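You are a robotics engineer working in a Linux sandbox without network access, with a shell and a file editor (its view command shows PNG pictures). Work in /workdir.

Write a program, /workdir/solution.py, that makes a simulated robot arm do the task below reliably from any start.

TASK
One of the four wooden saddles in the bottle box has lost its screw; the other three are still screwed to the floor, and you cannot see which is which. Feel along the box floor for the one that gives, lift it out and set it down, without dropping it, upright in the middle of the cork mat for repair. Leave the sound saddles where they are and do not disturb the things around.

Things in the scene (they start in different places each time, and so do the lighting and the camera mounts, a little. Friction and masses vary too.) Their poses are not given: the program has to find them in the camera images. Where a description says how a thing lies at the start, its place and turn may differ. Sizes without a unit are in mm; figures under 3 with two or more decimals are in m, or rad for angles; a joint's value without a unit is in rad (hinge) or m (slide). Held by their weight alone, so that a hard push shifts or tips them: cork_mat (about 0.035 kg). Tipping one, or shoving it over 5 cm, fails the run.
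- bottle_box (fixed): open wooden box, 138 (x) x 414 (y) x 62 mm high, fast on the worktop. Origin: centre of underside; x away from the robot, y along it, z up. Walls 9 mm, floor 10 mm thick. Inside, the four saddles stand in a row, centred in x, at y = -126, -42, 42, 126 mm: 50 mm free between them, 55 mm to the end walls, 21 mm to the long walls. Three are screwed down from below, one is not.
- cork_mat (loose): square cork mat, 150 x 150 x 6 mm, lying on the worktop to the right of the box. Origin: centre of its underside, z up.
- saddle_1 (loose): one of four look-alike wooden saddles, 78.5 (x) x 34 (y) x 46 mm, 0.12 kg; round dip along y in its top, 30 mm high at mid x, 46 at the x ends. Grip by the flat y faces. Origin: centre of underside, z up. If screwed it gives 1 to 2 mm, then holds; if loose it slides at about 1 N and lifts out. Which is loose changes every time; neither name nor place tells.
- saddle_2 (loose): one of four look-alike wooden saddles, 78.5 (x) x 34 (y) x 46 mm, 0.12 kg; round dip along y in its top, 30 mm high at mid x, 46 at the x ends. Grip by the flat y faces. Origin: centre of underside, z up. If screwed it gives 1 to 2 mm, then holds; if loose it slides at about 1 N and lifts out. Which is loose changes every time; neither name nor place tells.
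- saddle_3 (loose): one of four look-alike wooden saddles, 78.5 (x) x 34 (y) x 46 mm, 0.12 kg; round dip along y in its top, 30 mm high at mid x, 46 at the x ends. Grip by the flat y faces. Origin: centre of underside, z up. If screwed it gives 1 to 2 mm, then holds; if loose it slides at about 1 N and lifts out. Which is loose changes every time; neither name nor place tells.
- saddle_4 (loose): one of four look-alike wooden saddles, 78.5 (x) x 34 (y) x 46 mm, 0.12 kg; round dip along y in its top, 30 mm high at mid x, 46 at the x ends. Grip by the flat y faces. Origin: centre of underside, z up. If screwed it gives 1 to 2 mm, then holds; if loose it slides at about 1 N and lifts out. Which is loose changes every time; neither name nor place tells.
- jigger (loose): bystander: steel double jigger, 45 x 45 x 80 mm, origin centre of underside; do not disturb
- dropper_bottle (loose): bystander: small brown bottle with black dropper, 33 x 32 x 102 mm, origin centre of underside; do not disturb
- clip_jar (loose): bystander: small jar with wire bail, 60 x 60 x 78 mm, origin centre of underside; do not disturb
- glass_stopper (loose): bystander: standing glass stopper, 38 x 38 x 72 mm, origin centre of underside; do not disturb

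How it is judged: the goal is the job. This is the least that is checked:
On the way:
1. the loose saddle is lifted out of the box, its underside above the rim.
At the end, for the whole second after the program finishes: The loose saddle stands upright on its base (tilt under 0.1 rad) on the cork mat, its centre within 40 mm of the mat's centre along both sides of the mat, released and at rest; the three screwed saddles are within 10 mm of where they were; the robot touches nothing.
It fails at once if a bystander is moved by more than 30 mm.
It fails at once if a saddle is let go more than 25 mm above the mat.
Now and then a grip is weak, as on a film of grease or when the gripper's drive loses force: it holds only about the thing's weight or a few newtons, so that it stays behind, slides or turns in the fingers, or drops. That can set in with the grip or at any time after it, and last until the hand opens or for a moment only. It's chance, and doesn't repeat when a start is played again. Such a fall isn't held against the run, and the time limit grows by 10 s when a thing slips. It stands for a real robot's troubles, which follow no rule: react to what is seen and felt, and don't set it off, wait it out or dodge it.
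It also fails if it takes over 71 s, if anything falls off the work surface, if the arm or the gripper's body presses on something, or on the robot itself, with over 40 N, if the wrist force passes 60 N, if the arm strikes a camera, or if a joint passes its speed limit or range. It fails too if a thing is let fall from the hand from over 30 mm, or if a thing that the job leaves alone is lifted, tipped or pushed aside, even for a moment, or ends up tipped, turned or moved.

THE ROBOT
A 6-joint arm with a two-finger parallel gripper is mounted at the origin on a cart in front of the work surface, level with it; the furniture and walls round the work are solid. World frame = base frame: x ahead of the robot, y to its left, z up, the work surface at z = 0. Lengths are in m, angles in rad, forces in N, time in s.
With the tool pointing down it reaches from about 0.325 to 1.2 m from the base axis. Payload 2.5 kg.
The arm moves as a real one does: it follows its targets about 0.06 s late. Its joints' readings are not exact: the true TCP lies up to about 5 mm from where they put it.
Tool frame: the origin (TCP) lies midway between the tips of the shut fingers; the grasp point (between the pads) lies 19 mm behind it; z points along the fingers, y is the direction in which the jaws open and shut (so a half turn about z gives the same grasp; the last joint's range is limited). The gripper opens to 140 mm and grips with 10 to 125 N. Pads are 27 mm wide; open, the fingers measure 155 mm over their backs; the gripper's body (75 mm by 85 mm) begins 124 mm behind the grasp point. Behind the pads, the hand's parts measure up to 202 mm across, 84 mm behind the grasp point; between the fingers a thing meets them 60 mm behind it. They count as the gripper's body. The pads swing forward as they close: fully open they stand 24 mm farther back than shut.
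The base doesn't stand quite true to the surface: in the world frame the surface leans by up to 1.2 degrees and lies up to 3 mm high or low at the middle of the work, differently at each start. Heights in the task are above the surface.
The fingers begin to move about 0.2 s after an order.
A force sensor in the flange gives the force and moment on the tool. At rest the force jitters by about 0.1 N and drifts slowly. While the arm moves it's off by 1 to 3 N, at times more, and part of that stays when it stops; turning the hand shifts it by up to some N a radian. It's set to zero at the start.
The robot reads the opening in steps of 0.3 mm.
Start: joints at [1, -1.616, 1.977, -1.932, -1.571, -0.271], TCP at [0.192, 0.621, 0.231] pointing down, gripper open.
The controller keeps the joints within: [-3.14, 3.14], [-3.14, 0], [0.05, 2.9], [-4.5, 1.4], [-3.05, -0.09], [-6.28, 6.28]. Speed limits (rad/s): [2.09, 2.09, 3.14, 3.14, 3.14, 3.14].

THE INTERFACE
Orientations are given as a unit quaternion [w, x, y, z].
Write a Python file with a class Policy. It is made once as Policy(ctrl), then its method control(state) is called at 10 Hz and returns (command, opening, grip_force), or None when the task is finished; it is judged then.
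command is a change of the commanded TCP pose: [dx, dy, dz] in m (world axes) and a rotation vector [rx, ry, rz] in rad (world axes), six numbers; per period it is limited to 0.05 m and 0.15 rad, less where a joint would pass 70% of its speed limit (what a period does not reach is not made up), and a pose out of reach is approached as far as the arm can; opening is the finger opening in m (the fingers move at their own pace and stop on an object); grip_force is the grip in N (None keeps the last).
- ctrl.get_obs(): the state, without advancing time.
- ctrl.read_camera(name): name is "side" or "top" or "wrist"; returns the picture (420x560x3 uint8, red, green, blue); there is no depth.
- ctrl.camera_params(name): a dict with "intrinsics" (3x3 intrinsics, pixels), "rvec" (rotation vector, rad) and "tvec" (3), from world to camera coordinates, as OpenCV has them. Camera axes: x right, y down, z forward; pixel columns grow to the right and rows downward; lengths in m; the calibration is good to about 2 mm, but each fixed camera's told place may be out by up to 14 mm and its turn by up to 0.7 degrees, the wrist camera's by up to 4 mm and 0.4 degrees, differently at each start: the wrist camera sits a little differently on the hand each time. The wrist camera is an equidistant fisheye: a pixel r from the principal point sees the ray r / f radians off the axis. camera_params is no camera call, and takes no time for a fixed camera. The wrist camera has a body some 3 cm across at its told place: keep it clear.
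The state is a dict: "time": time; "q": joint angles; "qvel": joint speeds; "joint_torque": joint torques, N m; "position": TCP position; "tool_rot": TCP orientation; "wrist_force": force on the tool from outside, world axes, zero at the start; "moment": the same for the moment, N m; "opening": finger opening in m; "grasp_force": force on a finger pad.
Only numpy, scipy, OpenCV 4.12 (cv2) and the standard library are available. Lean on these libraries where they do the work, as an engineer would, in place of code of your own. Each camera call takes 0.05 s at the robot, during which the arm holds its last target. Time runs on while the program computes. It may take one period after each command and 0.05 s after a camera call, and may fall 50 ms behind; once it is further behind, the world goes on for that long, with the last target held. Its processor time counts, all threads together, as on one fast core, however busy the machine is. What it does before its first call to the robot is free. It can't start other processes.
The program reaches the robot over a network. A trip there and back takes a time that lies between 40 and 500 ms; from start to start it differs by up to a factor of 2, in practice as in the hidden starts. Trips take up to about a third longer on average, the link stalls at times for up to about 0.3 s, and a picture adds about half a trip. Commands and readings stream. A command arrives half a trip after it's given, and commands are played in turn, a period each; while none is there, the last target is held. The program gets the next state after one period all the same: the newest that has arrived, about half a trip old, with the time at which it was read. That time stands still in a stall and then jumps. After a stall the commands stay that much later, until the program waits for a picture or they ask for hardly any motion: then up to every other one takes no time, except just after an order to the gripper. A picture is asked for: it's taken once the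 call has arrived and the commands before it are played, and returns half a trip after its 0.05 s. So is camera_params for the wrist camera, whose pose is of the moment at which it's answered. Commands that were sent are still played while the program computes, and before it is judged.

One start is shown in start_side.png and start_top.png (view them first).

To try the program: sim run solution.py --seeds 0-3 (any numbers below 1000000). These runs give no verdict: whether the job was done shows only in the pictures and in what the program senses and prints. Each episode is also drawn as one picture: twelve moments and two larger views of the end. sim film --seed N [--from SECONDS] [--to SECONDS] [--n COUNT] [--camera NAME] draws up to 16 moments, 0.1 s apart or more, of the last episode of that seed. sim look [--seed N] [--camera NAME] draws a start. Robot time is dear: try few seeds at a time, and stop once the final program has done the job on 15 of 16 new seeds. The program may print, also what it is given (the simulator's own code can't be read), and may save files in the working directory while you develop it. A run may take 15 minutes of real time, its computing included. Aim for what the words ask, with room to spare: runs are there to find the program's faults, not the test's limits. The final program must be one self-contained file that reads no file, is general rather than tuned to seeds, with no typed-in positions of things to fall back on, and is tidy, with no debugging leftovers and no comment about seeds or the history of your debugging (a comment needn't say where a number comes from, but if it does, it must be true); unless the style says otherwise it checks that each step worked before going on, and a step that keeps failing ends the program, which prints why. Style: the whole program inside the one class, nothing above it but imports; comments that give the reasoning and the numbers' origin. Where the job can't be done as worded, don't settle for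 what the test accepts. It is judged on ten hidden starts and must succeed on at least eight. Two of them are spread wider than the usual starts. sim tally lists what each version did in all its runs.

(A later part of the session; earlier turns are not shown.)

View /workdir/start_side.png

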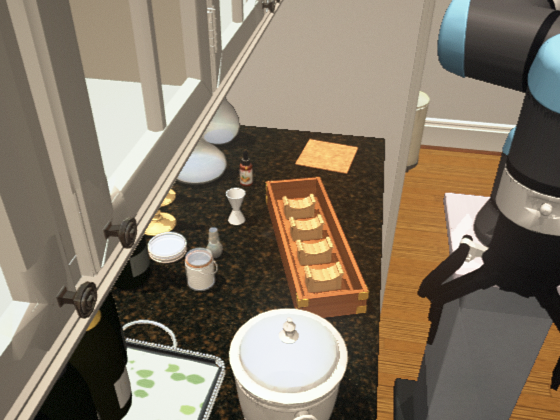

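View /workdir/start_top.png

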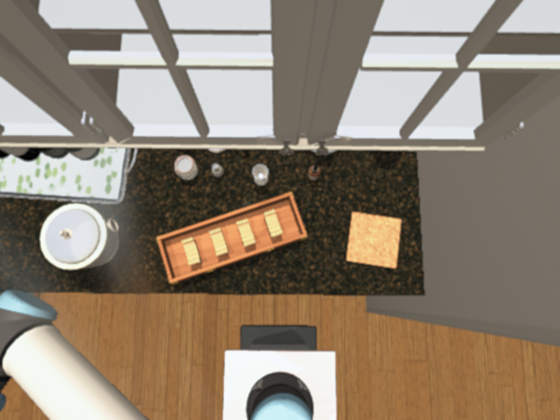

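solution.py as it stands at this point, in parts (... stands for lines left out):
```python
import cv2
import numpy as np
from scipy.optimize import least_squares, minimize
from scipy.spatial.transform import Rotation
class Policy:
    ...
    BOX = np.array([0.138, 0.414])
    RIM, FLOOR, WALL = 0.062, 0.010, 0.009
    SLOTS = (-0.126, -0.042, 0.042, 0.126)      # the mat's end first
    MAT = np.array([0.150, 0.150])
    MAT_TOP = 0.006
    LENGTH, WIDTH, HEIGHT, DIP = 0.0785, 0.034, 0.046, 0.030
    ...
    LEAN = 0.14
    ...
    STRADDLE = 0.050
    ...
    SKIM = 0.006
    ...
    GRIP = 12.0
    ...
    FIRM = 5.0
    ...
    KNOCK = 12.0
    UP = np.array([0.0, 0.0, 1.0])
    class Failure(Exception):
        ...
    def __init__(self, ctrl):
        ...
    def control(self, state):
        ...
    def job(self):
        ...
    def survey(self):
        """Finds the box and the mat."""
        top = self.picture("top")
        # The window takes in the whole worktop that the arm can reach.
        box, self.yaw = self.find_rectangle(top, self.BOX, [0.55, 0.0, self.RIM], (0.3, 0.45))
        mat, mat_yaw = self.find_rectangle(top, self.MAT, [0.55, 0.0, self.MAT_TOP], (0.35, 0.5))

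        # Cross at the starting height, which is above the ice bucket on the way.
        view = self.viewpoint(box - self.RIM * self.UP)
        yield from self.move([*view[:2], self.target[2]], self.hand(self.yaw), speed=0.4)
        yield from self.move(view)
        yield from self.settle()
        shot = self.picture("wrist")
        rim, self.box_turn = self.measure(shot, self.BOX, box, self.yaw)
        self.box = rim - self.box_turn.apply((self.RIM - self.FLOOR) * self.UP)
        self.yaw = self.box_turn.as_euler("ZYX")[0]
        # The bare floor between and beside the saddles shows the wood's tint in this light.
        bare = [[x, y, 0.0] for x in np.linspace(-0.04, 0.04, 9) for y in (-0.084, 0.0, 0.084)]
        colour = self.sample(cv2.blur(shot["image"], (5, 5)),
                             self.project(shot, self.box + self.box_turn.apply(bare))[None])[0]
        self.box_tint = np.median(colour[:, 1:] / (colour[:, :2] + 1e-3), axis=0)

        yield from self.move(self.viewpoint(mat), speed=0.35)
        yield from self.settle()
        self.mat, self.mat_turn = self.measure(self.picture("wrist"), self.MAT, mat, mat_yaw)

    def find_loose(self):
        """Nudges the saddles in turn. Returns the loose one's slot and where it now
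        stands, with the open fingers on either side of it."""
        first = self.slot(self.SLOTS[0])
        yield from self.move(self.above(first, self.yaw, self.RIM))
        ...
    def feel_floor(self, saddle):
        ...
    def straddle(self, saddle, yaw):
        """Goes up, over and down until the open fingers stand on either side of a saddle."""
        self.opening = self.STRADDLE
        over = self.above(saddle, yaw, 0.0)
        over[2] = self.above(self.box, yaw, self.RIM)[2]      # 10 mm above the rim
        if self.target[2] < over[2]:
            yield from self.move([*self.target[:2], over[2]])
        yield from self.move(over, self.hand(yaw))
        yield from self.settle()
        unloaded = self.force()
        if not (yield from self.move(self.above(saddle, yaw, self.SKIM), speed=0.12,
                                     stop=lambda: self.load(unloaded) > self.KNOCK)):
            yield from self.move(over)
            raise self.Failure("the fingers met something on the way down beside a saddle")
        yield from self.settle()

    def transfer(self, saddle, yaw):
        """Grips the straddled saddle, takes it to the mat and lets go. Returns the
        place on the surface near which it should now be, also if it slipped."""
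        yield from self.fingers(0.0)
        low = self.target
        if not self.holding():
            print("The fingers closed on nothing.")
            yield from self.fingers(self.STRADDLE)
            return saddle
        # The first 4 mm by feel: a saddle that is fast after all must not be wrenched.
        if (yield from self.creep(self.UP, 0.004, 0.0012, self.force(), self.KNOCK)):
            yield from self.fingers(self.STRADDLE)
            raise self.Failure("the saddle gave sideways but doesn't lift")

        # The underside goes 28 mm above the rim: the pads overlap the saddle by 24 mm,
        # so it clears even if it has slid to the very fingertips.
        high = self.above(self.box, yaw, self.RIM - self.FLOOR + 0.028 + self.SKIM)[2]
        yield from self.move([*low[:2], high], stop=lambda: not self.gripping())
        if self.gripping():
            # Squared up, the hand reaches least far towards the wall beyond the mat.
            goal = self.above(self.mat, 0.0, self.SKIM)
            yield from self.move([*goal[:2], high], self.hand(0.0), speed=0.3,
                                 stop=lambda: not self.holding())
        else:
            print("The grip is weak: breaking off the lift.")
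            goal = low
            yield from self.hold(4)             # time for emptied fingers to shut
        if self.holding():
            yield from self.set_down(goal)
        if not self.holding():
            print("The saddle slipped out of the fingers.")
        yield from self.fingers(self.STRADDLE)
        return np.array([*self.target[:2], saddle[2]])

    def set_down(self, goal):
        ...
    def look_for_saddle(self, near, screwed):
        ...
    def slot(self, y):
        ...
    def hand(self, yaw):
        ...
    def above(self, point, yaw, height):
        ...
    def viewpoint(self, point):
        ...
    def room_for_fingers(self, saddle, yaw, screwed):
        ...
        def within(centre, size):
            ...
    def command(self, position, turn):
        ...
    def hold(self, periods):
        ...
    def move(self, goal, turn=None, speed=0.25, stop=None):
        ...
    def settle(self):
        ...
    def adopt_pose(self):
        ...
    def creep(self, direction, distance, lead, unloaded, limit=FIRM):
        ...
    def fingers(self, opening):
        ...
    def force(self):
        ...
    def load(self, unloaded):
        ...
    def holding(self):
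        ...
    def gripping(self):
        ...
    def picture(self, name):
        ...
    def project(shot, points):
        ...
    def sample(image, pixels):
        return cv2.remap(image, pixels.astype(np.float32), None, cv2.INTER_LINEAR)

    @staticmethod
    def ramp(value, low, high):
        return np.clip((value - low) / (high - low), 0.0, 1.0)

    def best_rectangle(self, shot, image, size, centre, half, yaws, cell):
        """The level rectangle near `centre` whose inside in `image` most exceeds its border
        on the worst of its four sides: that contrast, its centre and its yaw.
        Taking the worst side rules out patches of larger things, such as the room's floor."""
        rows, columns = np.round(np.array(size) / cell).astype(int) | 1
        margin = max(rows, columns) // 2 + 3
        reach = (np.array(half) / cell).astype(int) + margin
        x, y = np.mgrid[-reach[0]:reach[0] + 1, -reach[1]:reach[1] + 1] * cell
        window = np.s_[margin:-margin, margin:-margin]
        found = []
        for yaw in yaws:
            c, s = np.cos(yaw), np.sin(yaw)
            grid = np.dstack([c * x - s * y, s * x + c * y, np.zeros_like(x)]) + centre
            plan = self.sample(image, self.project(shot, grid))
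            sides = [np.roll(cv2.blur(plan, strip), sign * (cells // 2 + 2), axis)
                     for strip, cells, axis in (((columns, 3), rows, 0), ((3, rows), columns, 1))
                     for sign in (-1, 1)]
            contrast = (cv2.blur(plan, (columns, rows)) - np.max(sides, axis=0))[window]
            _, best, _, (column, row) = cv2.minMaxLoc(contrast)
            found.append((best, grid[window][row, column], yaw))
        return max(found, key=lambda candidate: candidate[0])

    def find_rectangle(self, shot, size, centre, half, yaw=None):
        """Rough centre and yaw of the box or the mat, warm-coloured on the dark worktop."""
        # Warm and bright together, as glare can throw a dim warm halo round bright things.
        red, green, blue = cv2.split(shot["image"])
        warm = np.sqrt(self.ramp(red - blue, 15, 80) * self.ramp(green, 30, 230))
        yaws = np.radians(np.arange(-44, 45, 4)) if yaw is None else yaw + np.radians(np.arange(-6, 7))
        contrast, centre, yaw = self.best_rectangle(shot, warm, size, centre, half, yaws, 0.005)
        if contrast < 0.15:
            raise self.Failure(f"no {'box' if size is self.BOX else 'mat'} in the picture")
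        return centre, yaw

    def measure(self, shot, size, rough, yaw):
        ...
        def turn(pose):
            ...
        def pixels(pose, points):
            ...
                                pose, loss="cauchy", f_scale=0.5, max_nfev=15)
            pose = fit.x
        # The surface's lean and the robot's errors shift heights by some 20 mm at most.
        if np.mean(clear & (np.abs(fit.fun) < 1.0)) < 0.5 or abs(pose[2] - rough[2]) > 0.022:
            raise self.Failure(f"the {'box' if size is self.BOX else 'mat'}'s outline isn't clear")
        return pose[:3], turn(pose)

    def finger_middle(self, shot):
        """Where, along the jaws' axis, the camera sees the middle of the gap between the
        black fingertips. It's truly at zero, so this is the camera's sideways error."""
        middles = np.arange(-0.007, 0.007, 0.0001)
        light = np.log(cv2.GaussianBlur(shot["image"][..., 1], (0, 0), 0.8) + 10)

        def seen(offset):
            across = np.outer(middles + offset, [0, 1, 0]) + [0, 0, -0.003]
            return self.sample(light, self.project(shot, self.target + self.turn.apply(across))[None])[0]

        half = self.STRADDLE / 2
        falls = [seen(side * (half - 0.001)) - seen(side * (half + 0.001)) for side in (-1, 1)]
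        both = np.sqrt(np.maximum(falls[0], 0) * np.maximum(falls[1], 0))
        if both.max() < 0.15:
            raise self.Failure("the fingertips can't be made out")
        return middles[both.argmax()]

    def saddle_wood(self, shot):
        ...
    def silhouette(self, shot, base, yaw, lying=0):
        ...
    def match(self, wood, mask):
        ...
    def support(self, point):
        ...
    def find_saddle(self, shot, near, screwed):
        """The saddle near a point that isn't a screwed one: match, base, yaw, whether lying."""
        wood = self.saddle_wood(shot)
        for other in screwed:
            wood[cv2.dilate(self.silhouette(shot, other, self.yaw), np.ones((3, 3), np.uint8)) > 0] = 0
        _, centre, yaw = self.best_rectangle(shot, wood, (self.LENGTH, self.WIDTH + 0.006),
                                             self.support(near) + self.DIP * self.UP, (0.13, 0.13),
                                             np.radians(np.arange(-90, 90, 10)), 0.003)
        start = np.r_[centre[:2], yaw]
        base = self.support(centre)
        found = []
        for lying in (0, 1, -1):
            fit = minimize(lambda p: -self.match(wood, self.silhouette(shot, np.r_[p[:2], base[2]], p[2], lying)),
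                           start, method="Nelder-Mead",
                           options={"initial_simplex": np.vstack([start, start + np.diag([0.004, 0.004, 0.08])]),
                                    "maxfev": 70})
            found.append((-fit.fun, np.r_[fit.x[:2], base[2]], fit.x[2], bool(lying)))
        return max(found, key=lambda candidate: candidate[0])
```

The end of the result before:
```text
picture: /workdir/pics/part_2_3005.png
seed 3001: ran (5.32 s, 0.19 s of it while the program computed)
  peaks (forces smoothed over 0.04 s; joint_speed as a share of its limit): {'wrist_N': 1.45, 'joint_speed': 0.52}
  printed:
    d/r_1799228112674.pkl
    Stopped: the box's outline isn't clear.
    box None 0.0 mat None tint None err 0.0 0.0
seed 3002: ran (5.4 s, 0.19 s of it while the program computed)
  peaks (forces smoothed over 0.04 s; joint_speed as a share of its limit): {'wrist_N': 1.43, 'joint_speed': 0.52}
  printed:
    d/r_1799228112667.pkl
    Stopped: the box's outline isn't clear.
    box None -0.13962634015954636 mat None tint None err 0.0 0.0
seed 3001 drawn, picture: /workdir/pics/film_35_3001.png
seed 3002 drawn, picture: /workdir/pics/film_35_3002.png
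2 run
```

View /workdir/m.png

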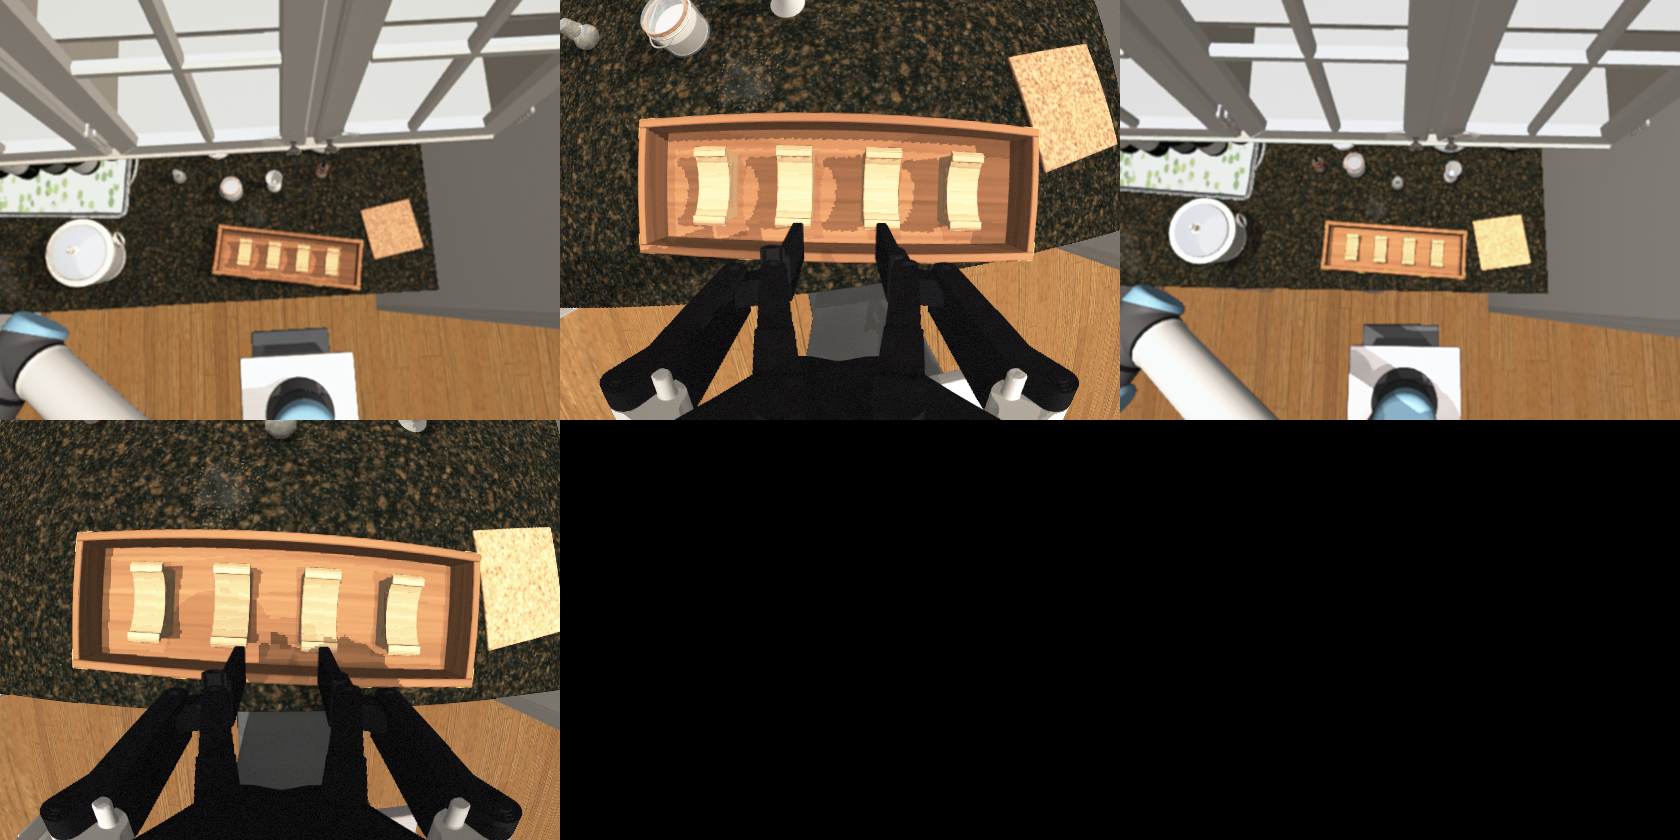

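```bash
cd /workdir; cat > svy.py <<'E'

_B2=Policy
class Policy(_B2):
    def job(s):
        s.adopt_pose(); yield from s.survey()
E
cat solution.py devtail.py svy.py > inj.py; sim run inj.py --seeds 3005
cat > t6.py <<'E'
import pickle,cv2,numpy as np,glob,sys,time
import solution
from solution import *
np.set_printoptions(precision=4,suppress=True,linewidth=200)
I=[];LS=solution.least_squares;inl=[]
def ls(*a,**k):
    f=LS(*a,**k);inl.append(np.mean((abs(f.fun)<1)&(f.fun!=0)));return f
solution.least_squares=ls
for f in sys.argv[1:]:
    log,pics,A=pickle.load(open(f,'rb'));P=[dict(p[0],image=p[0]['image'].astype(np.float32)) for p in pics];s=Policy(None)
    b,y=s.find_rectangle(P[0],s.BOX,[.55,0,.062],(.3,.45));m,my=s.find_rectangle(P[0],s.MAT,[.55,0,.006],(.35,.5))
    print(f[-10:],end=' ')
    for i,size,c,a in ((1,s.BOX,b,y),(2,s.MAT,m,my)):
        if len(P)<=i: continue
        inl.clear();t=time.time()
        try: c,R=s.measure(P[i],size,c,a)
        except s.Failure as e: print(e,np.round(inl[2::3],2),end=' ');continue
        print(c,R.as_euler('ZYX')[::2],np.round(inl[2::3],2),'%.2fs'%(time.time()-t),end=' | ')
        if i==1:
            im=pics[1][0]['image'][...,::-1].copy()
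            for u in np.linspace(-.5,.5,25):
                for q in ([u,.5],[u,-.5],[.5,u],[-.5,u]): cv2.circle(im,tuple(np.round(s.project(P[1],c+R.apply(np.r_[q*size,0]))).astype(int).tolist()),1,(0,255,0),-1)
            I.append(im)
    print()
I=I[:6]
while len(I)%3:I.append(I[0]*0)
cv2.imwrite('m.png',np.vstack([np.hstack(I[i:i+3]) for i in range(0,len(I),3)]))
E
python3 t6.py d/r_* old/r_*
```

View /workdir/m.png

```text
seed 3005: ran (7.4 s, 0.17 s of it while the program computed)
  peaks (forces smoothed over 0.04 s; joint_speed as a share of its limit): {'wrist_N': 1.48, 'joint_speed': 0.47}
  printed:
    d/r_1799228144131.pkl
    box [0.4878 0.1828 0.016 ] 0.011408467135461241 mat [ 0.4509 -0.2952  0.007 ] tint [0.7253 0.6424] err 0.0 0.0
seed 3005 drawn, picture: /workdir/pics/film_36_3005.png
1 run
112667.pkl the box's outline isn't clear [0.66] 
112674.pkl the box's outline isn't clear [0.18] 
144131.pkl [0.4878 0.1843 0.068 ] [ 0.0114 -0.0278] [0.76] 0.04s | [ 0.4509 -0.2952  0.007 ] [0.1617 0.    ] [1.] 0.02s | 
359886.pkl [0.4581 0.1669 0.0615] [0.1565 0.0156] [0.93] 0.04s | [ 0.4904 -0.173   0.0026] [-0.2027  0.    ] [0.96] 0.03s | 
394494.pkl [0.4627 0.2375 0.0635] [-0.1947 -0.0024] [0.91] 0.03s | [ 0.4103 -0.2692  0.0093] [0.0687 0.    ] [0.98] 0.02s | 
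426502.pkl [0.4778 0.0106 0.0554] [-0.219  -0.0073] [0.94] 0.05s | [ 0.4478 -0.3213  0.0043] [-0.2712  0.    ] [1.] 0.03s | 
454199.pkl the box's outline isn't clear [0.2] 
463503.pkl [0.4275 0.1403 0.06  ] [0.1638 0.0021] [0.9] 0.03s | [ 0.4088 -0.2338  0.0054] [0.0066 0.    ] [1.] 0.02s | 
497877.pkl [0.4844 0.1409 0.0617] [ 0.0497 -0.0053] [0.93] 0.04s | [ 0.5234 -0.3028  0.0103] [-0.0649  0.    ] [1.] 0.03s | 
607276.pkl [0.474  0.0634 0.0649] [-0.1288  0.01  ] [0.88] 0.04s | [ 0.507  -0.256   0.0061] [0.1697 0.    ] [0.97] 0.02s | 
629733.pkl [0.4594 0.1922 0.0577] [-0.1326  0.0052] [0.93] 0.03s | [ 0.4836 -0.2488  0.0045] [0.2999 0.    ] [1.] 0.02s | 
629735.pkl [0.4722 0.1762 0.056 ] [ 0.129  -0.0081] [0.91] 0.03s | [ 0.428  -0.1751  0.0032] [0.1327 0.    ] [0.96] 0.02s | 
629742.pkl [0.4634 0.2067 0.0573] [0.3313 0.007 ] [0.91] 0.03s | [ 0.4136 -0.3155 -0.0044] [-0.0727  0.    ] [0.95] 0.02s | 
629810.pkl [0.4589 0.0409 0.0561] [-0.0675  0.0062] [0.91] 0.03s | [ 0.4265 -0.3037 -0.0001] [0.0088 0.    ] [0.98] 0.02s | 
647944.pkl [0.4443 0.1841 0.0614] [0.2185 0.0141] [0.91] 0.04s | [ 0.4722 -0.2065  0.0029] [0.1651 0.    ] [0.97] 0.03s | 
653657.pkl [0.5184 0.1587 0.0621] [0.0419 0.0047] [0.88] 0.03s | [ 0.4519 -0.1619  0.0056] [-0.2582  0.    ] [0.97] 0.02s | 
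758167.pkl [0.4594 0.1922 0.0578] [-0.1326  0.0052] [0.93] 0.04s | [ 0.4836 -0.2487  0.0045] [0.3005 0.    ] [1.] 0.02s | 
861645.pkl [0.4634 0.2067 0.0573] [0.3314 0.0069] [0.91] 0.03s | [ 0.4136 -0.3156 -0.0045] [-0.0736  0.    ] [0.95] 0.03s | 
947233.pkl [0.4594 0.1922 0.0578] [-0.1326  0.0057] [0.93] 0.03s | [ 0.4836 -0.2488  0.0044] [0.3 0. ] [1.] 0.02s |
```

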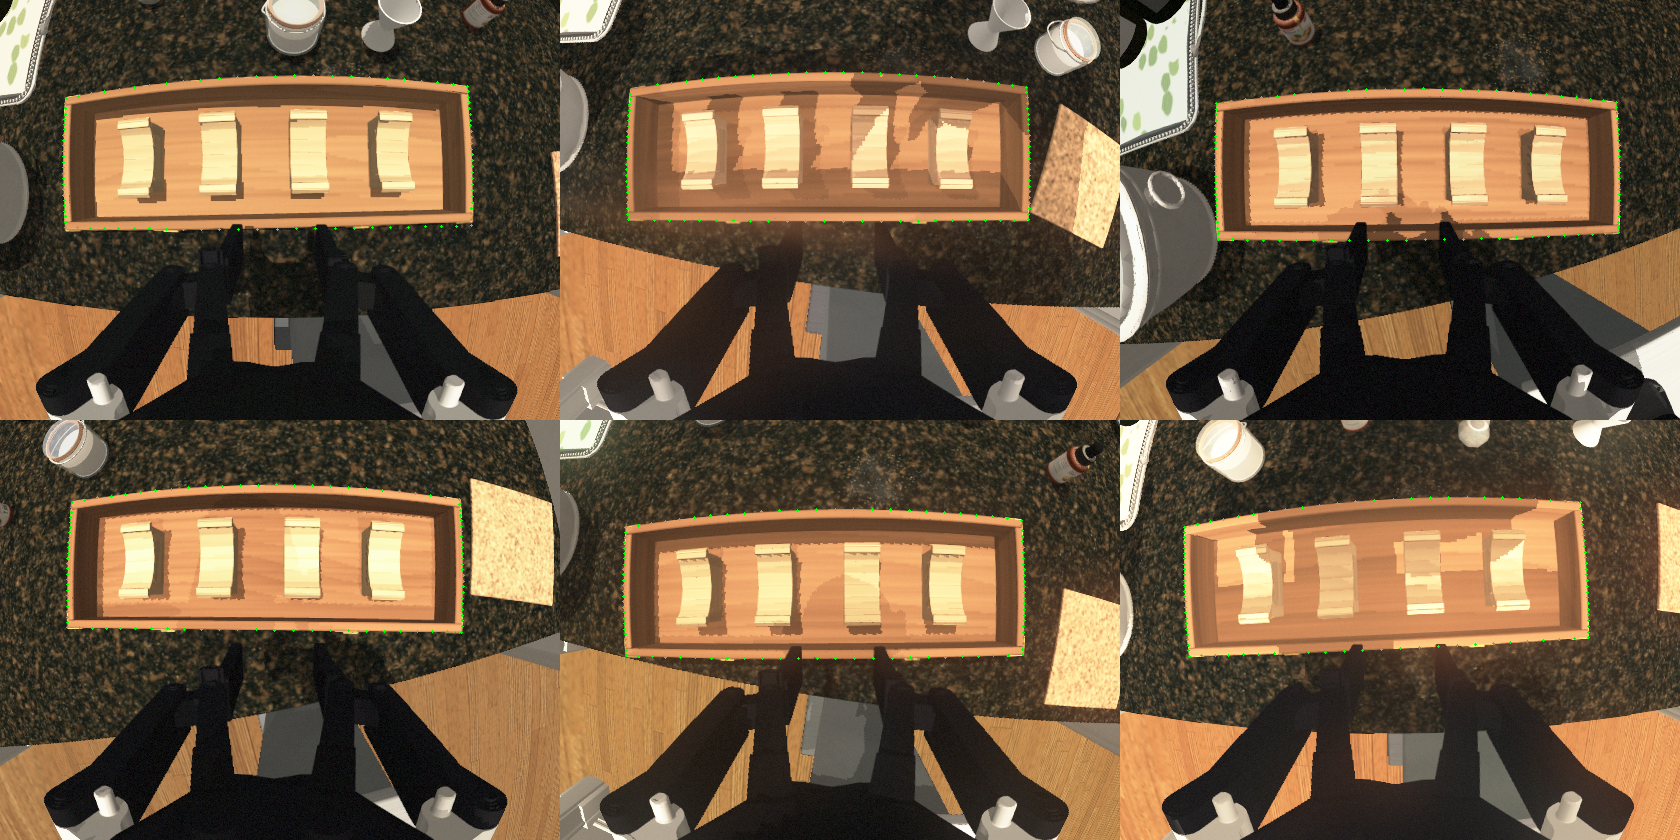

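```bash
cd /workdir; python3 - <<'E'
s=open('solution.py').read()
def R(a,b):
    global s
    assert s.count(a)==1,(a,s.count(a)); s=s.replace(a,b)
a=s.index("    def find_rectangle"); b=s.index("    def finger_middle")
s=s[:a]+'''    def find_rectangle(self, shot, size, centre, half, yaws, border):
        """Rough centre and yaw of the box or the mat, warm-coloured on the dark worktop."""
        # Warm and bright together, as glare can throw a dim warm halo round bright things.
        red, green, blue = cv2.split(shot["image"])
        warm = np.sqrt(self.ramp(red - blue, 15, 80) * self.ramp(green, 30, 230))
        contrast, centre, yaw = self.best_rectangle(shot, warm, size, centre, half, yaws, 0.005, border)
        if contrast < 0.15:
            raise self.Failure(f"no {'box' if size is self.BOX else 'mat'} in the picture")
        return centre, yaw

    def measure(self, shot, size, rough, yaw):
        """Centre and orientation of the box's rim or the mat's top, from its edges.
        The known size gives the height; the box is long enough to show its slope too."""
        is_box = size is self.BOX
        # The top camera's errors come to some 30 mm on the worktop. From close by, box and
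        # mat can seem to touch, so one bright side must not count against a place here.
        centre, yaw = self.find_rectangle(shot, size, rough, (0.06, 0.06),
                                          yaw + np.radians(np.arange(-6, 7)), np.mean)
        # Points on the edges, each with the direction in which the picture gets darker.
        # The box's rim has an inner edge too, where it drops to the shaded wall.
        points, darker, sides = [], [], []
        for outline, sign in [(size, 1)] + [(size - 2 * self.WALL, -1)] * is_box:
            for side, normal in enumerate(np.array([[1, 0], [-1, 0], [0, 1], [0, -1]])):
                tangent = np.abs(normal[::-1])
                end = tangent @ outline / 2 - 0.012     # short of the corners
                for along in np.linspace(-end, end, 30):
                    points.append([*(normal * outline / 2 + along * tangent), 0.0])
                    darker.append([*(sign * normal), 0.0])
                    sides.append(side)
        points, darker = np.array(points), np.array(darker)
        red = cv2.GaussianBlur(shot["image"][..., 0], (0, 0), 0.8)

        # Edges snap to the wrong lines if the start is far out, so try starts round it.
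        fits = [self.fit_edges(shot, red, points, darker, np.r_[centre + shift, yaw, 0.0], is_box)
                for shift in ([0, 0, 0], [0.008, 0, 0], [-0.008, 0, 0], [0, 0.012, 0], [0, -0.012, 0])]
        centre, turn, on_edge = max(fits, key=lambda fit: fit[2].sum())
        shares = np.bincount(sides, on_edge) / np.bincount(sides)
        # The surface's lean and the robot's errors shift heights by some 20 mm at most.
        if shares.mean() < 0.5 or shares.min() < 0.2 or abs(centre[2] - rough[2]) > 0.022:
            raise self.Failure(f"the {'box' if is_box else 'mat'}'s outline isn't clear")
        return centre, turn

    def fit_edges(self, shot, image, points, darker, pose, sloping):
        """Moves a pose (x, y, z, yaw, slope) until its edge points lie on the picture's edges.
        Returns position, orientation, and which points are within a pixel of an edge."""
        def turn(p):
            return Rotation.from_euler("ZX", [p[3], p[4] * sloping])

        def pixels(p, model):
            return self.project(shot, p[:3] + turn(p).apply(model))

        for radius in (9, 6, 3, 3):
            at = pixels(pose, points)
            normal = pixels(pose, points + 0.001 * darker) - at
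            normal /= np.linalg.norm(normal, axis=1, keepdims=True)
            offsets = np.arange(-radius, radius + 0.1, 0.25)
            across = at[:, None] + offsets[:, None] * normal[:, None]
            fall = self.sample(image, across - normal[:, None]) - self.sample(image, across + normal[:, None])
            edge = at + offsets[fall.argmax(axis=1), None] * normal
            clear = fall.max(axis=1) > 20
            fit = least_squares(lambda p: ((pixels(p, points) - edge) * normal).sum(axis=1) * clear,
                                pose, loss="cauchy", f_scale=radius / 4, max_nfev=10)
            pose = fit.x
        return pose[:3], turn(pose), clear & (np.abs(fit.fun) < 1.0)

'''+s[b:]
R('''yaws, cell):
        """The level rectangle near `centre` whose inside in `image` most exceeds its border
        on the worst of its four sides: that contrast, its centre and its yaw.
        Taking the worst side rules out patches of larger things, such as the room's floor."""''','''yaws, cell, border):
        """The level rectangle near `centre` whose inside in `image` most exceeds its border:
        that contrast, its centre and its yaw. `border` combines the four sides' values;
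        np.max rules out patches of larger things, such as the room's floor or the wall."""''')
R("np.max(sides, axis=0)","border(sides, axis=0)")
R("10)), 0.003)","10)), 0.003, np.max)")
R('''        box, self.yaw = self.find_rectangle(top, self.BOX, [0.55, 0.0, self.RIM], (0.3, 0.45))
        mat, mat_yaw = self.find_rectangle(top, self.MAT, [0.55, 0.0, self.MAT_TOP], (0.35, 0.5))''','''        yaws = np.radians(np.arange(-44, 45, 4))
        box, self.yaw = self.find_rectangle(top, self.BOX, [0.55, 0.0, self.RIM], (0.3, 0.45), yaws, np.max)
        mat, mat_yaw = self.find_rectangle(top, self.MAT, [0.55, 0.0, self.MAT_TOP], (0.35, 0.5), yaws, np.max)''')
R('''        if not (yield from self.move(self.above(saddle, yaw, self.SKIM), speed=0.12,''','''        if not (yield from self.move(self.above(saddle, yaw, self.SKIM + 0.004), speed=0.12,''')
R('''on the way down beside a saddle")
        yield from self.settle()
''','''on the way down beside a saddle")
        yield from self.settle()
        # The rest by feel, in case the surface is higher here than it looked.
        if (yield from self.creep(-self.UP, 0.004, 0.0009, self.force())):
            self.height_error = self.state["position"][2] - saddle[2]
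            yield from self.move(self.above(saddle, yaw, self.SKIM))
''')
R('''        yield from self.fingers(0.0)
        low = self.target''','''        yield from self.fingers(0.0)
        low = self.target''')
open('solution.py','w').write(s)
t=open('t6.py').read()
t=t.replace("(.3,.45))","(.3,.45),Y,np.max)").replace("(.35,.5))","(.35,.5),Y,np.max)").replace("I=[];","Y=np.radians(np.arange(-44,45,4));I=[];").replace("inl[2::3]","inl[3::4]")
t=t.replace("def ls(","BC=np.bincount\ndef bc(a,w=None):\n    r=BC(a,w)\n    if w is not None:print(np.round(r/BC(a),2),end=' ')\n    return r\nnp.bincount=bc\ndef ls(")
open('t6.py','w').write(t)
E
python3 t6.py d/r_* $(ls old/r_* | grep -v 454199)
```

View /workdir/m.png

```text
112667.pkl [0.88 0.68 0.1  0.45] the box's outline isn't clear [0.53 0.26 0.51 0.49 0.46] 
112674.pkl [0.97 0.78 0.98 0.88] [0.424  0.0354 0.065 ] [-0.051   0.0168] [0.51 0.5  0.47 0.51 0.9 ] 0.13s | 
144131.pkl [0.87 0.9  0.97 0.98] [0.4884 0.1789 0.0678] [0.0221 0.012 ] [0.48 0.36 0.48 0.93 0.55] 0.12s | [1. 1. 1. 1.] [ 0.4509 -0.2952  0.0069] [0.1611 0.    ] [1. 1. 1. 1. 1.] 0.08s | 
359886.pkl [0.85 0.82 0.97 0.93] [0.4579 0.167  0.0623] [0.1564 0.0148] [0.85 0.85 0.84 0.88 0.89] 0.11s | [1.   0.87 1.   1.  ] [ 0.4904 -0.173   0.0026] [-0.2025  0.    ] [0.97 0.97 0.97 0.97 0.46] 0.09s | 
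394494.pkl [1.   0.87 1.   1.  ] [0.4627 0.2375 0.0645] [-0.1949 -0.0018] [0.94 0.96 0.95 0.97 0.95] 0.10s | [1.  0.9 1.  1. ] [ 0.4105 -0.2692  0.0092] [0.0683 0.    ] [0.98 0.98 0.98 0.98 0.98] 0.09s | 
426502.pkl [0.97 0.87 0.98 1.  ] [0.4777 0.0106 0.056 ] [-0.2188 -0.0076] [0.95 0.92 0.92 0.95 0.93] 0.10s | [1. 1. 1. 1.] [ 0.4479 -0.3213  0.0041] [-0.271  0.   ] [1. 1. 1. 1. 1.] 0.08s | 
463503.pkl [0.9  0.82 1.   0.98] [0.4275 0.14   0.0609] [0.1636 0.0033] [0.91 0.92 0.92 0.9  0.92] 0.09s | [1. 1. 1. 1.] [ 0.4088 -0.2339  0.0054] [0.0073 0.    ] [1. 1. 1. 1. 1.] 0.08s | 
497877.pkl [0.72 0.85 1.   0.97] [0.4843 0.141  0.0621] [ 0.0499 -0.0078] [0.88 0.86 0.52 0.88 0.88] 0.11s | [1. 1. 1. 1.] [ 0.5235 -0.3028  0.0105] [-0.0644  0.    ] [1. 1. 1. 1. 1.] 0.09s | 
607276.pkl [0.97 0.88 0.93 0.82] [0.4742 0.0641 0.0655] [-0.1288  0.0071] [0.87 0.9  0.89 0.9  0.88] 0.11s | [1.  0.9 1.  1. ] [ 0.507  -0.256   0.0061] [0.1694 0.    ] [0.98 0.98 0.98 0.98 0.98] 0.08s | 
629733.pkl [0.95 0.9  0.98 0.98] [0.4593 0.1922 0.0584] [-0.1328  0.0042] [0.94 0.93 0.93 0.95 0.95] 0.10s | [1. 1. 1. 1.] [ 0.4836 -0.2489  0.0045] [0.2993 0.    ] [1.   1.   1.   1.   0.52] 0.09s | 
629735.pkl [0.88 0.8  0.97 0.98] [0.4722 0.1753 0.0568] [ 0.1302 -0.0024] [0.87 0.91 0.9  0.9  0.9 ] 0.11s | [1.   0.87 1.   1.  ] [ 0.428  -0.1752  0.0032] [0.1327 0.    ] [0.97 0.97 0.97 0.97 0.97] 0.08s | 
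629742.pkl [0.97 0.92 0.98 0.98] [0.4633 0.2066 0.0579] [0.3316 0.0075] [0.95 0.95 0.95 0.96 0.96] 0.10s | [1.  0.8 1.  1. ] [ 0.4136 -0.3156 -0.0044] [-0.0738  0.    ] [0.95 0.95 0.95 0.95 0.95] 0.08s | 
629810.pkl [0.95 0.9  1.   1.  ] [0.4589 0.0409 0.057 ] [-0.0678  0.0062] [0.95 0.96 0.95 0.96 0.95] 0.10s | [1.  0.9 1.  1. ] [ 0.4265 -0.3037 -0.0003] [0.0084 0.    ] [0.98 0.98 0.98 0.98 0.98] 0.08s | 
647944.pkl [0.9  0.85 1.   0.98] [0.4442 0.1842 0.062 ] [0.2184 0.0121] [0.93 0.93 0.93 0.92 0.93] 0.11s | [1.   0.87 1.   1.  ] [ 0.4722 -0.2066  0.0028] [0.1645 0.    ] [0.97 0.97 0.97 0.97 0.97] 0.09s | 
653657.pkl [0.8  0.9  0.98 0.93] [0.5183 0.1589 0.0628] [0.042  0.0031] [0.9  0.87 0.89 0.88 0.86] 0.09s | [1.   0.87 1.   1.  ] [ 0.4518 -0.1619  0.0054] [-0.258  0.   ] [0.97 0.97 0.97 0.97 0.48] 0.08s | 
758167.pkl [0.93 0.92 0.98 0.98] [0.4593 0.1922 0.0583] [-0.1328  0.0045] [0.95 0.93 0.94 0.95 0.94] 0.11s | [1. 1. 1. 1.] [ 0.4836 -0.2488  0.0045] [0.2996 0.    ] [1. 1. 1. 1. 1.] 0.09s | 
861645.pkl [0.97 0.92 1.   1.  ] [0.4632 0.2067 0.0579] [0.3319 0.0064] [0.96 0.95 0.95 0.96 0.97] 0.10s | [1.  0.8 1.  1. ] [ 0.4136 -0.3156 -0.0044] [-0.0743  0.    ] [0.95 0.95 0.95 0.95 0.95] 0.08s | 
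947233.pkl [0.97 0.85 1.   0.98] [0.4593 0.1922 0.0583] [-0.1329  0.0046] [0.95 0.93 0.93 0.95 0.94] 0.10s | [1. 1. 1. 1.] [ 0.4836 -0.2489  0.0045] [0.2988 0.    ] [1.  1.  1.  1.  0.5] 0.08s |
```

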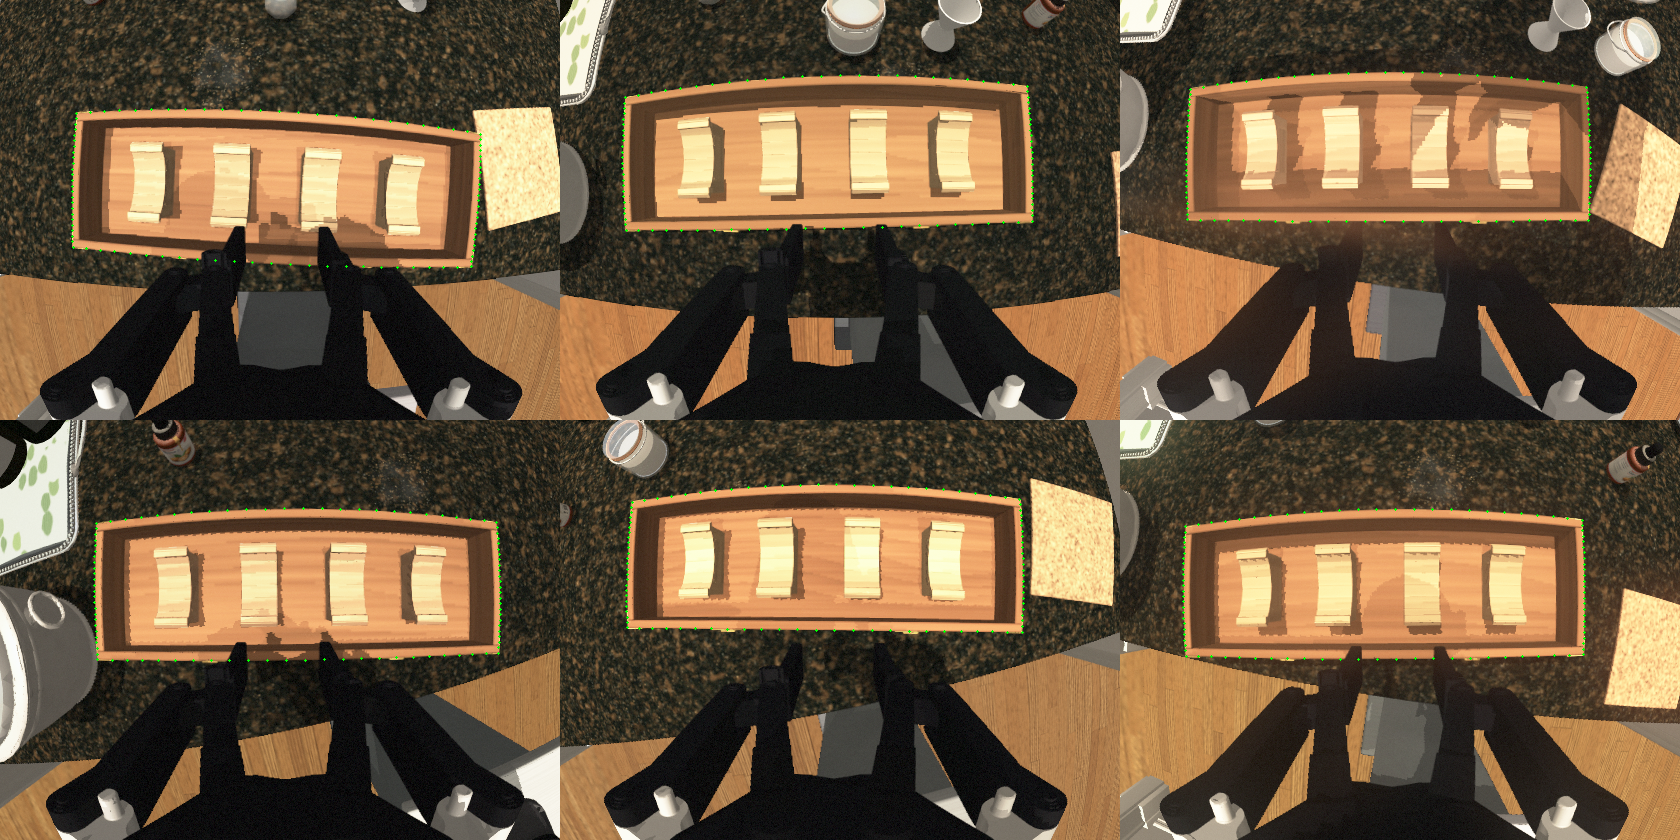

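```bash
cd /workdir; python3 - <<'E'
s=open('solution.py').read()
def R(a,b):
    global s
    assert s.count(a)==1,(a,s.count(a)); s=s.replace(a,b)
a=s.index("        # Edges snap to"); b=s.index("    def fit_edges")
s=s[:a]+'''        # Edges snap to the wrong lines if the start is a centimetre out, so try starts round
        # it, nearest first. A right fit has about 90% of its points on edges, a wrong one 50%.
        shifts = [np.array([x, y, 0.0]) for x in (0.0, -0.008, 0.008) for y in np.arange(-4, 5) * 0.009]
        fits = []
        for shift in sorted(shifts, key=np.linalg.norm):
            fits.append(self.fit_edges(shot, red, points, darker, np.r_[centre + shift, yaw, 0.0], is_box))
            if fits[-1][2].mean() > 0.85:
                break
        centre, turn, on_edge = max(fits, key=lambda fit: fit[2].sum())
        shares = np.bincount(sides, on_edge) / np.bincount(sides)
        # The surface's lean and the robot's errors shift heights by some 20 mm at most.
        if shares.mean() < 0.68 or shares.min() < 0.3 or abs(centre[2] - rough[2]) > 0.022:
            raise self.Failure(f"the {'box' if is_box else 'mat'}'s outline isn't clear")
        return centre, turn

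'''+s[b:]
R('''        yield from self.move(view)
        yield from self.settle()
        shot = self.picture("wrist")
        rim, self.box_turn = self.measure(shot, self.BOX, box, self.yaw)
''','''        shot, rim, self.box_turn = yield from self.inspect(view, self.BOX, box, self.yaw)
''')
R('''        yield from self.move(self.viewpoint(mat), speed=0.35)
        yield from self.settle()
        self.mat, self.mat_turn = self.measure(self.picture("wrist"), self.MAT, mat, mat_yaw)
''','''        _, self.mat, self.mat_turn = yield from self.inspect(self.viewpoint(mat), self.MAT, mat, mat_yaw)

    def inspect(self, view, size, rough, yaw):
        """Measures the box or the mat with the wrist camera: picture, centre, orientation.
        If that fails, it tries once more from a place with other shadows and background."""
        for shift in ([0.0, 0.0, 0.0], [0.02, 0.02, 0.03]):
            yield from self.move(view + shift, speed=0.3)
            yield from self.settle()
            shot = self.picture("wrist")
            try:
                return shot, *self.measure(shot, size, rough, yaw)
            except self.Failure as why:
                failure = why
        raise failure
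''')
open('solution.py','w').write(s)
E
cat > t7.py <<'E'
import pickle,cv2,numpy as np,glob,sys,time
from solution import *
np.set_printoptions(precision=1,suppress=True,linewidth=200);rng=np.random.default_rng(0)
Y=np.radians(np.arange(-44,45,4))
for f in sys.argv[1:]:
    log,pics,A=pickle.load(open(f,'rb'));P=[dict(p[0],image=p[0]['image'].astype(np.float32)) for p in pics];s=Policy(None)
    n=[0];o=s.fit_edges
    def fe(*a):
        n[0]+=1;r=o(*a);n[1:]=[max(n[1:]+[r[2].mean()])];return r
    s.fit_edges=fe
    b,y=s.find_rectangle(P[0],s.BOX,[.55,0,.062],(.3,.45),Y,np.max);m,my=s.find_rectangle(P[0],s.MAT,[.55,0,.006],(.35,.5),Y,np.max)
    print(f[-10:],end=' ')
    for i,size,c,a in ((1,s.BOX,b,y),(2,s.MAT,m,my)):
        if len(P)<=i: continue
        out=[];N=[];q=[]
        for k in range(8):
            n[:]=[0]
            try: p,R=s.measure(P[i],size,c+(k>0)*rng.uniform(-1,1,3)*[.015,.015,.006],a+(k>0)*rng.uniform(-.04,.04));out.append(np.r_[p,R.as_euler('ZYX')[::2]]*1000)
            except s.Failure as e: print('FAIL',k,end=' ')
            N.append(n[0]);q.append(n[-1])
        print(np.ptp(out,axis=0),max(N),'%.2f'%min(q),end=' | ')
    print()
E
python3 t7.py d/r_* $(ls old/r_* | grep -v 454199)
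```

```text
112667.pkl [0.  0.2 0.  0.4 1.1] 18 0.89 | 
112674.pkl [0.  0.2 0.  0.2 1.3] 10 0.90 | 
144131.pkl [0.  0.1 0.  0.3 0.4] 5 0.93 | [0.  0.  0.1 0.6 0. ] 1 1.00 | 
359886.pkl [0.  0.1 0.  0.4 0.8] 3 0.85 | [0.  0.  0.1 0.8 0. ] 1 0.97 | 
394494.pkl [0.1 0.5 0.1 0.6 3.5] 3 0.94 | [0.  0.  0.1 0.5 0. ] 1 0.97 | 
426502.pkl [0.1 0.2 0.1 0.4 1.5] 1 0.93 | [0.1 0.  0.1 0.8 0. ] 1 1.00 | 
463503.pkl [0.  0.1 0.1 0.1 0.8] 1 0.91 | [0.  0.  0.1 0.3 0. ] 1 1.00 | 
497877.pkl [0.1 0.1 0.  0.2 0.7] 1 0.88 | [0.  0.  0.1 0.3 0. ] 1 1.00 | 
607276.pkl [0.1 0.1 0.  0.2 0.8] 1 0.87 | [0.  0.  0.1 0.5 0. ] 1 0.97 | 
629733.pkl [0.  0.1 0.  0.1 0.9] 1 0.92 | [0.  0.1 0.1 0.4 0. ] 1 1.00 | 
629735.pkl [0.  0.1 0.1 0.2 0.9] 1 0.87 | [0.  0.  0.1 0.3 0. ] 1 0.97 | 
629742.pkl [0.1 0.2 0.  0.2 1.4] 1 0.95 | [0.  0.  0.1 0.9 0. ] 1 0.95 | 
629810.pkl [0.  0.1 0.  0.2 1. ] 1 0.94 | [0.  0.  0.1 0.5 0. ] 1 0.97 | 
647944.pkl [0.  0.1 0.  0.2 0.8] 1 0.91 | [0.  0.  0.1 0.5 0. ] 1 0.97 | 
653657.pkl [0.  0.1 0.  0.2 0.5] 1 0.88 | [0.  0.1 0.2 1.1 0. ] 1 0.97 | 
758167.pkl [0.  0.1 0.  0.1 0.7] 1 0.94 | [0.1 0.  0.2 0.8 0. ] 1 1.00 | 
861645.pkl [0.1 0.2 0.  0.2 1.1] 1 0.95 | [0.  0.  0.1 0.5 0. ] 1 0.95 | 
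947233.pkl [0.  0.1 0.  0.1 0.5] 1 0.93 | [0.  0.  0.2 0.8 0. ] 1 1.00 |
```

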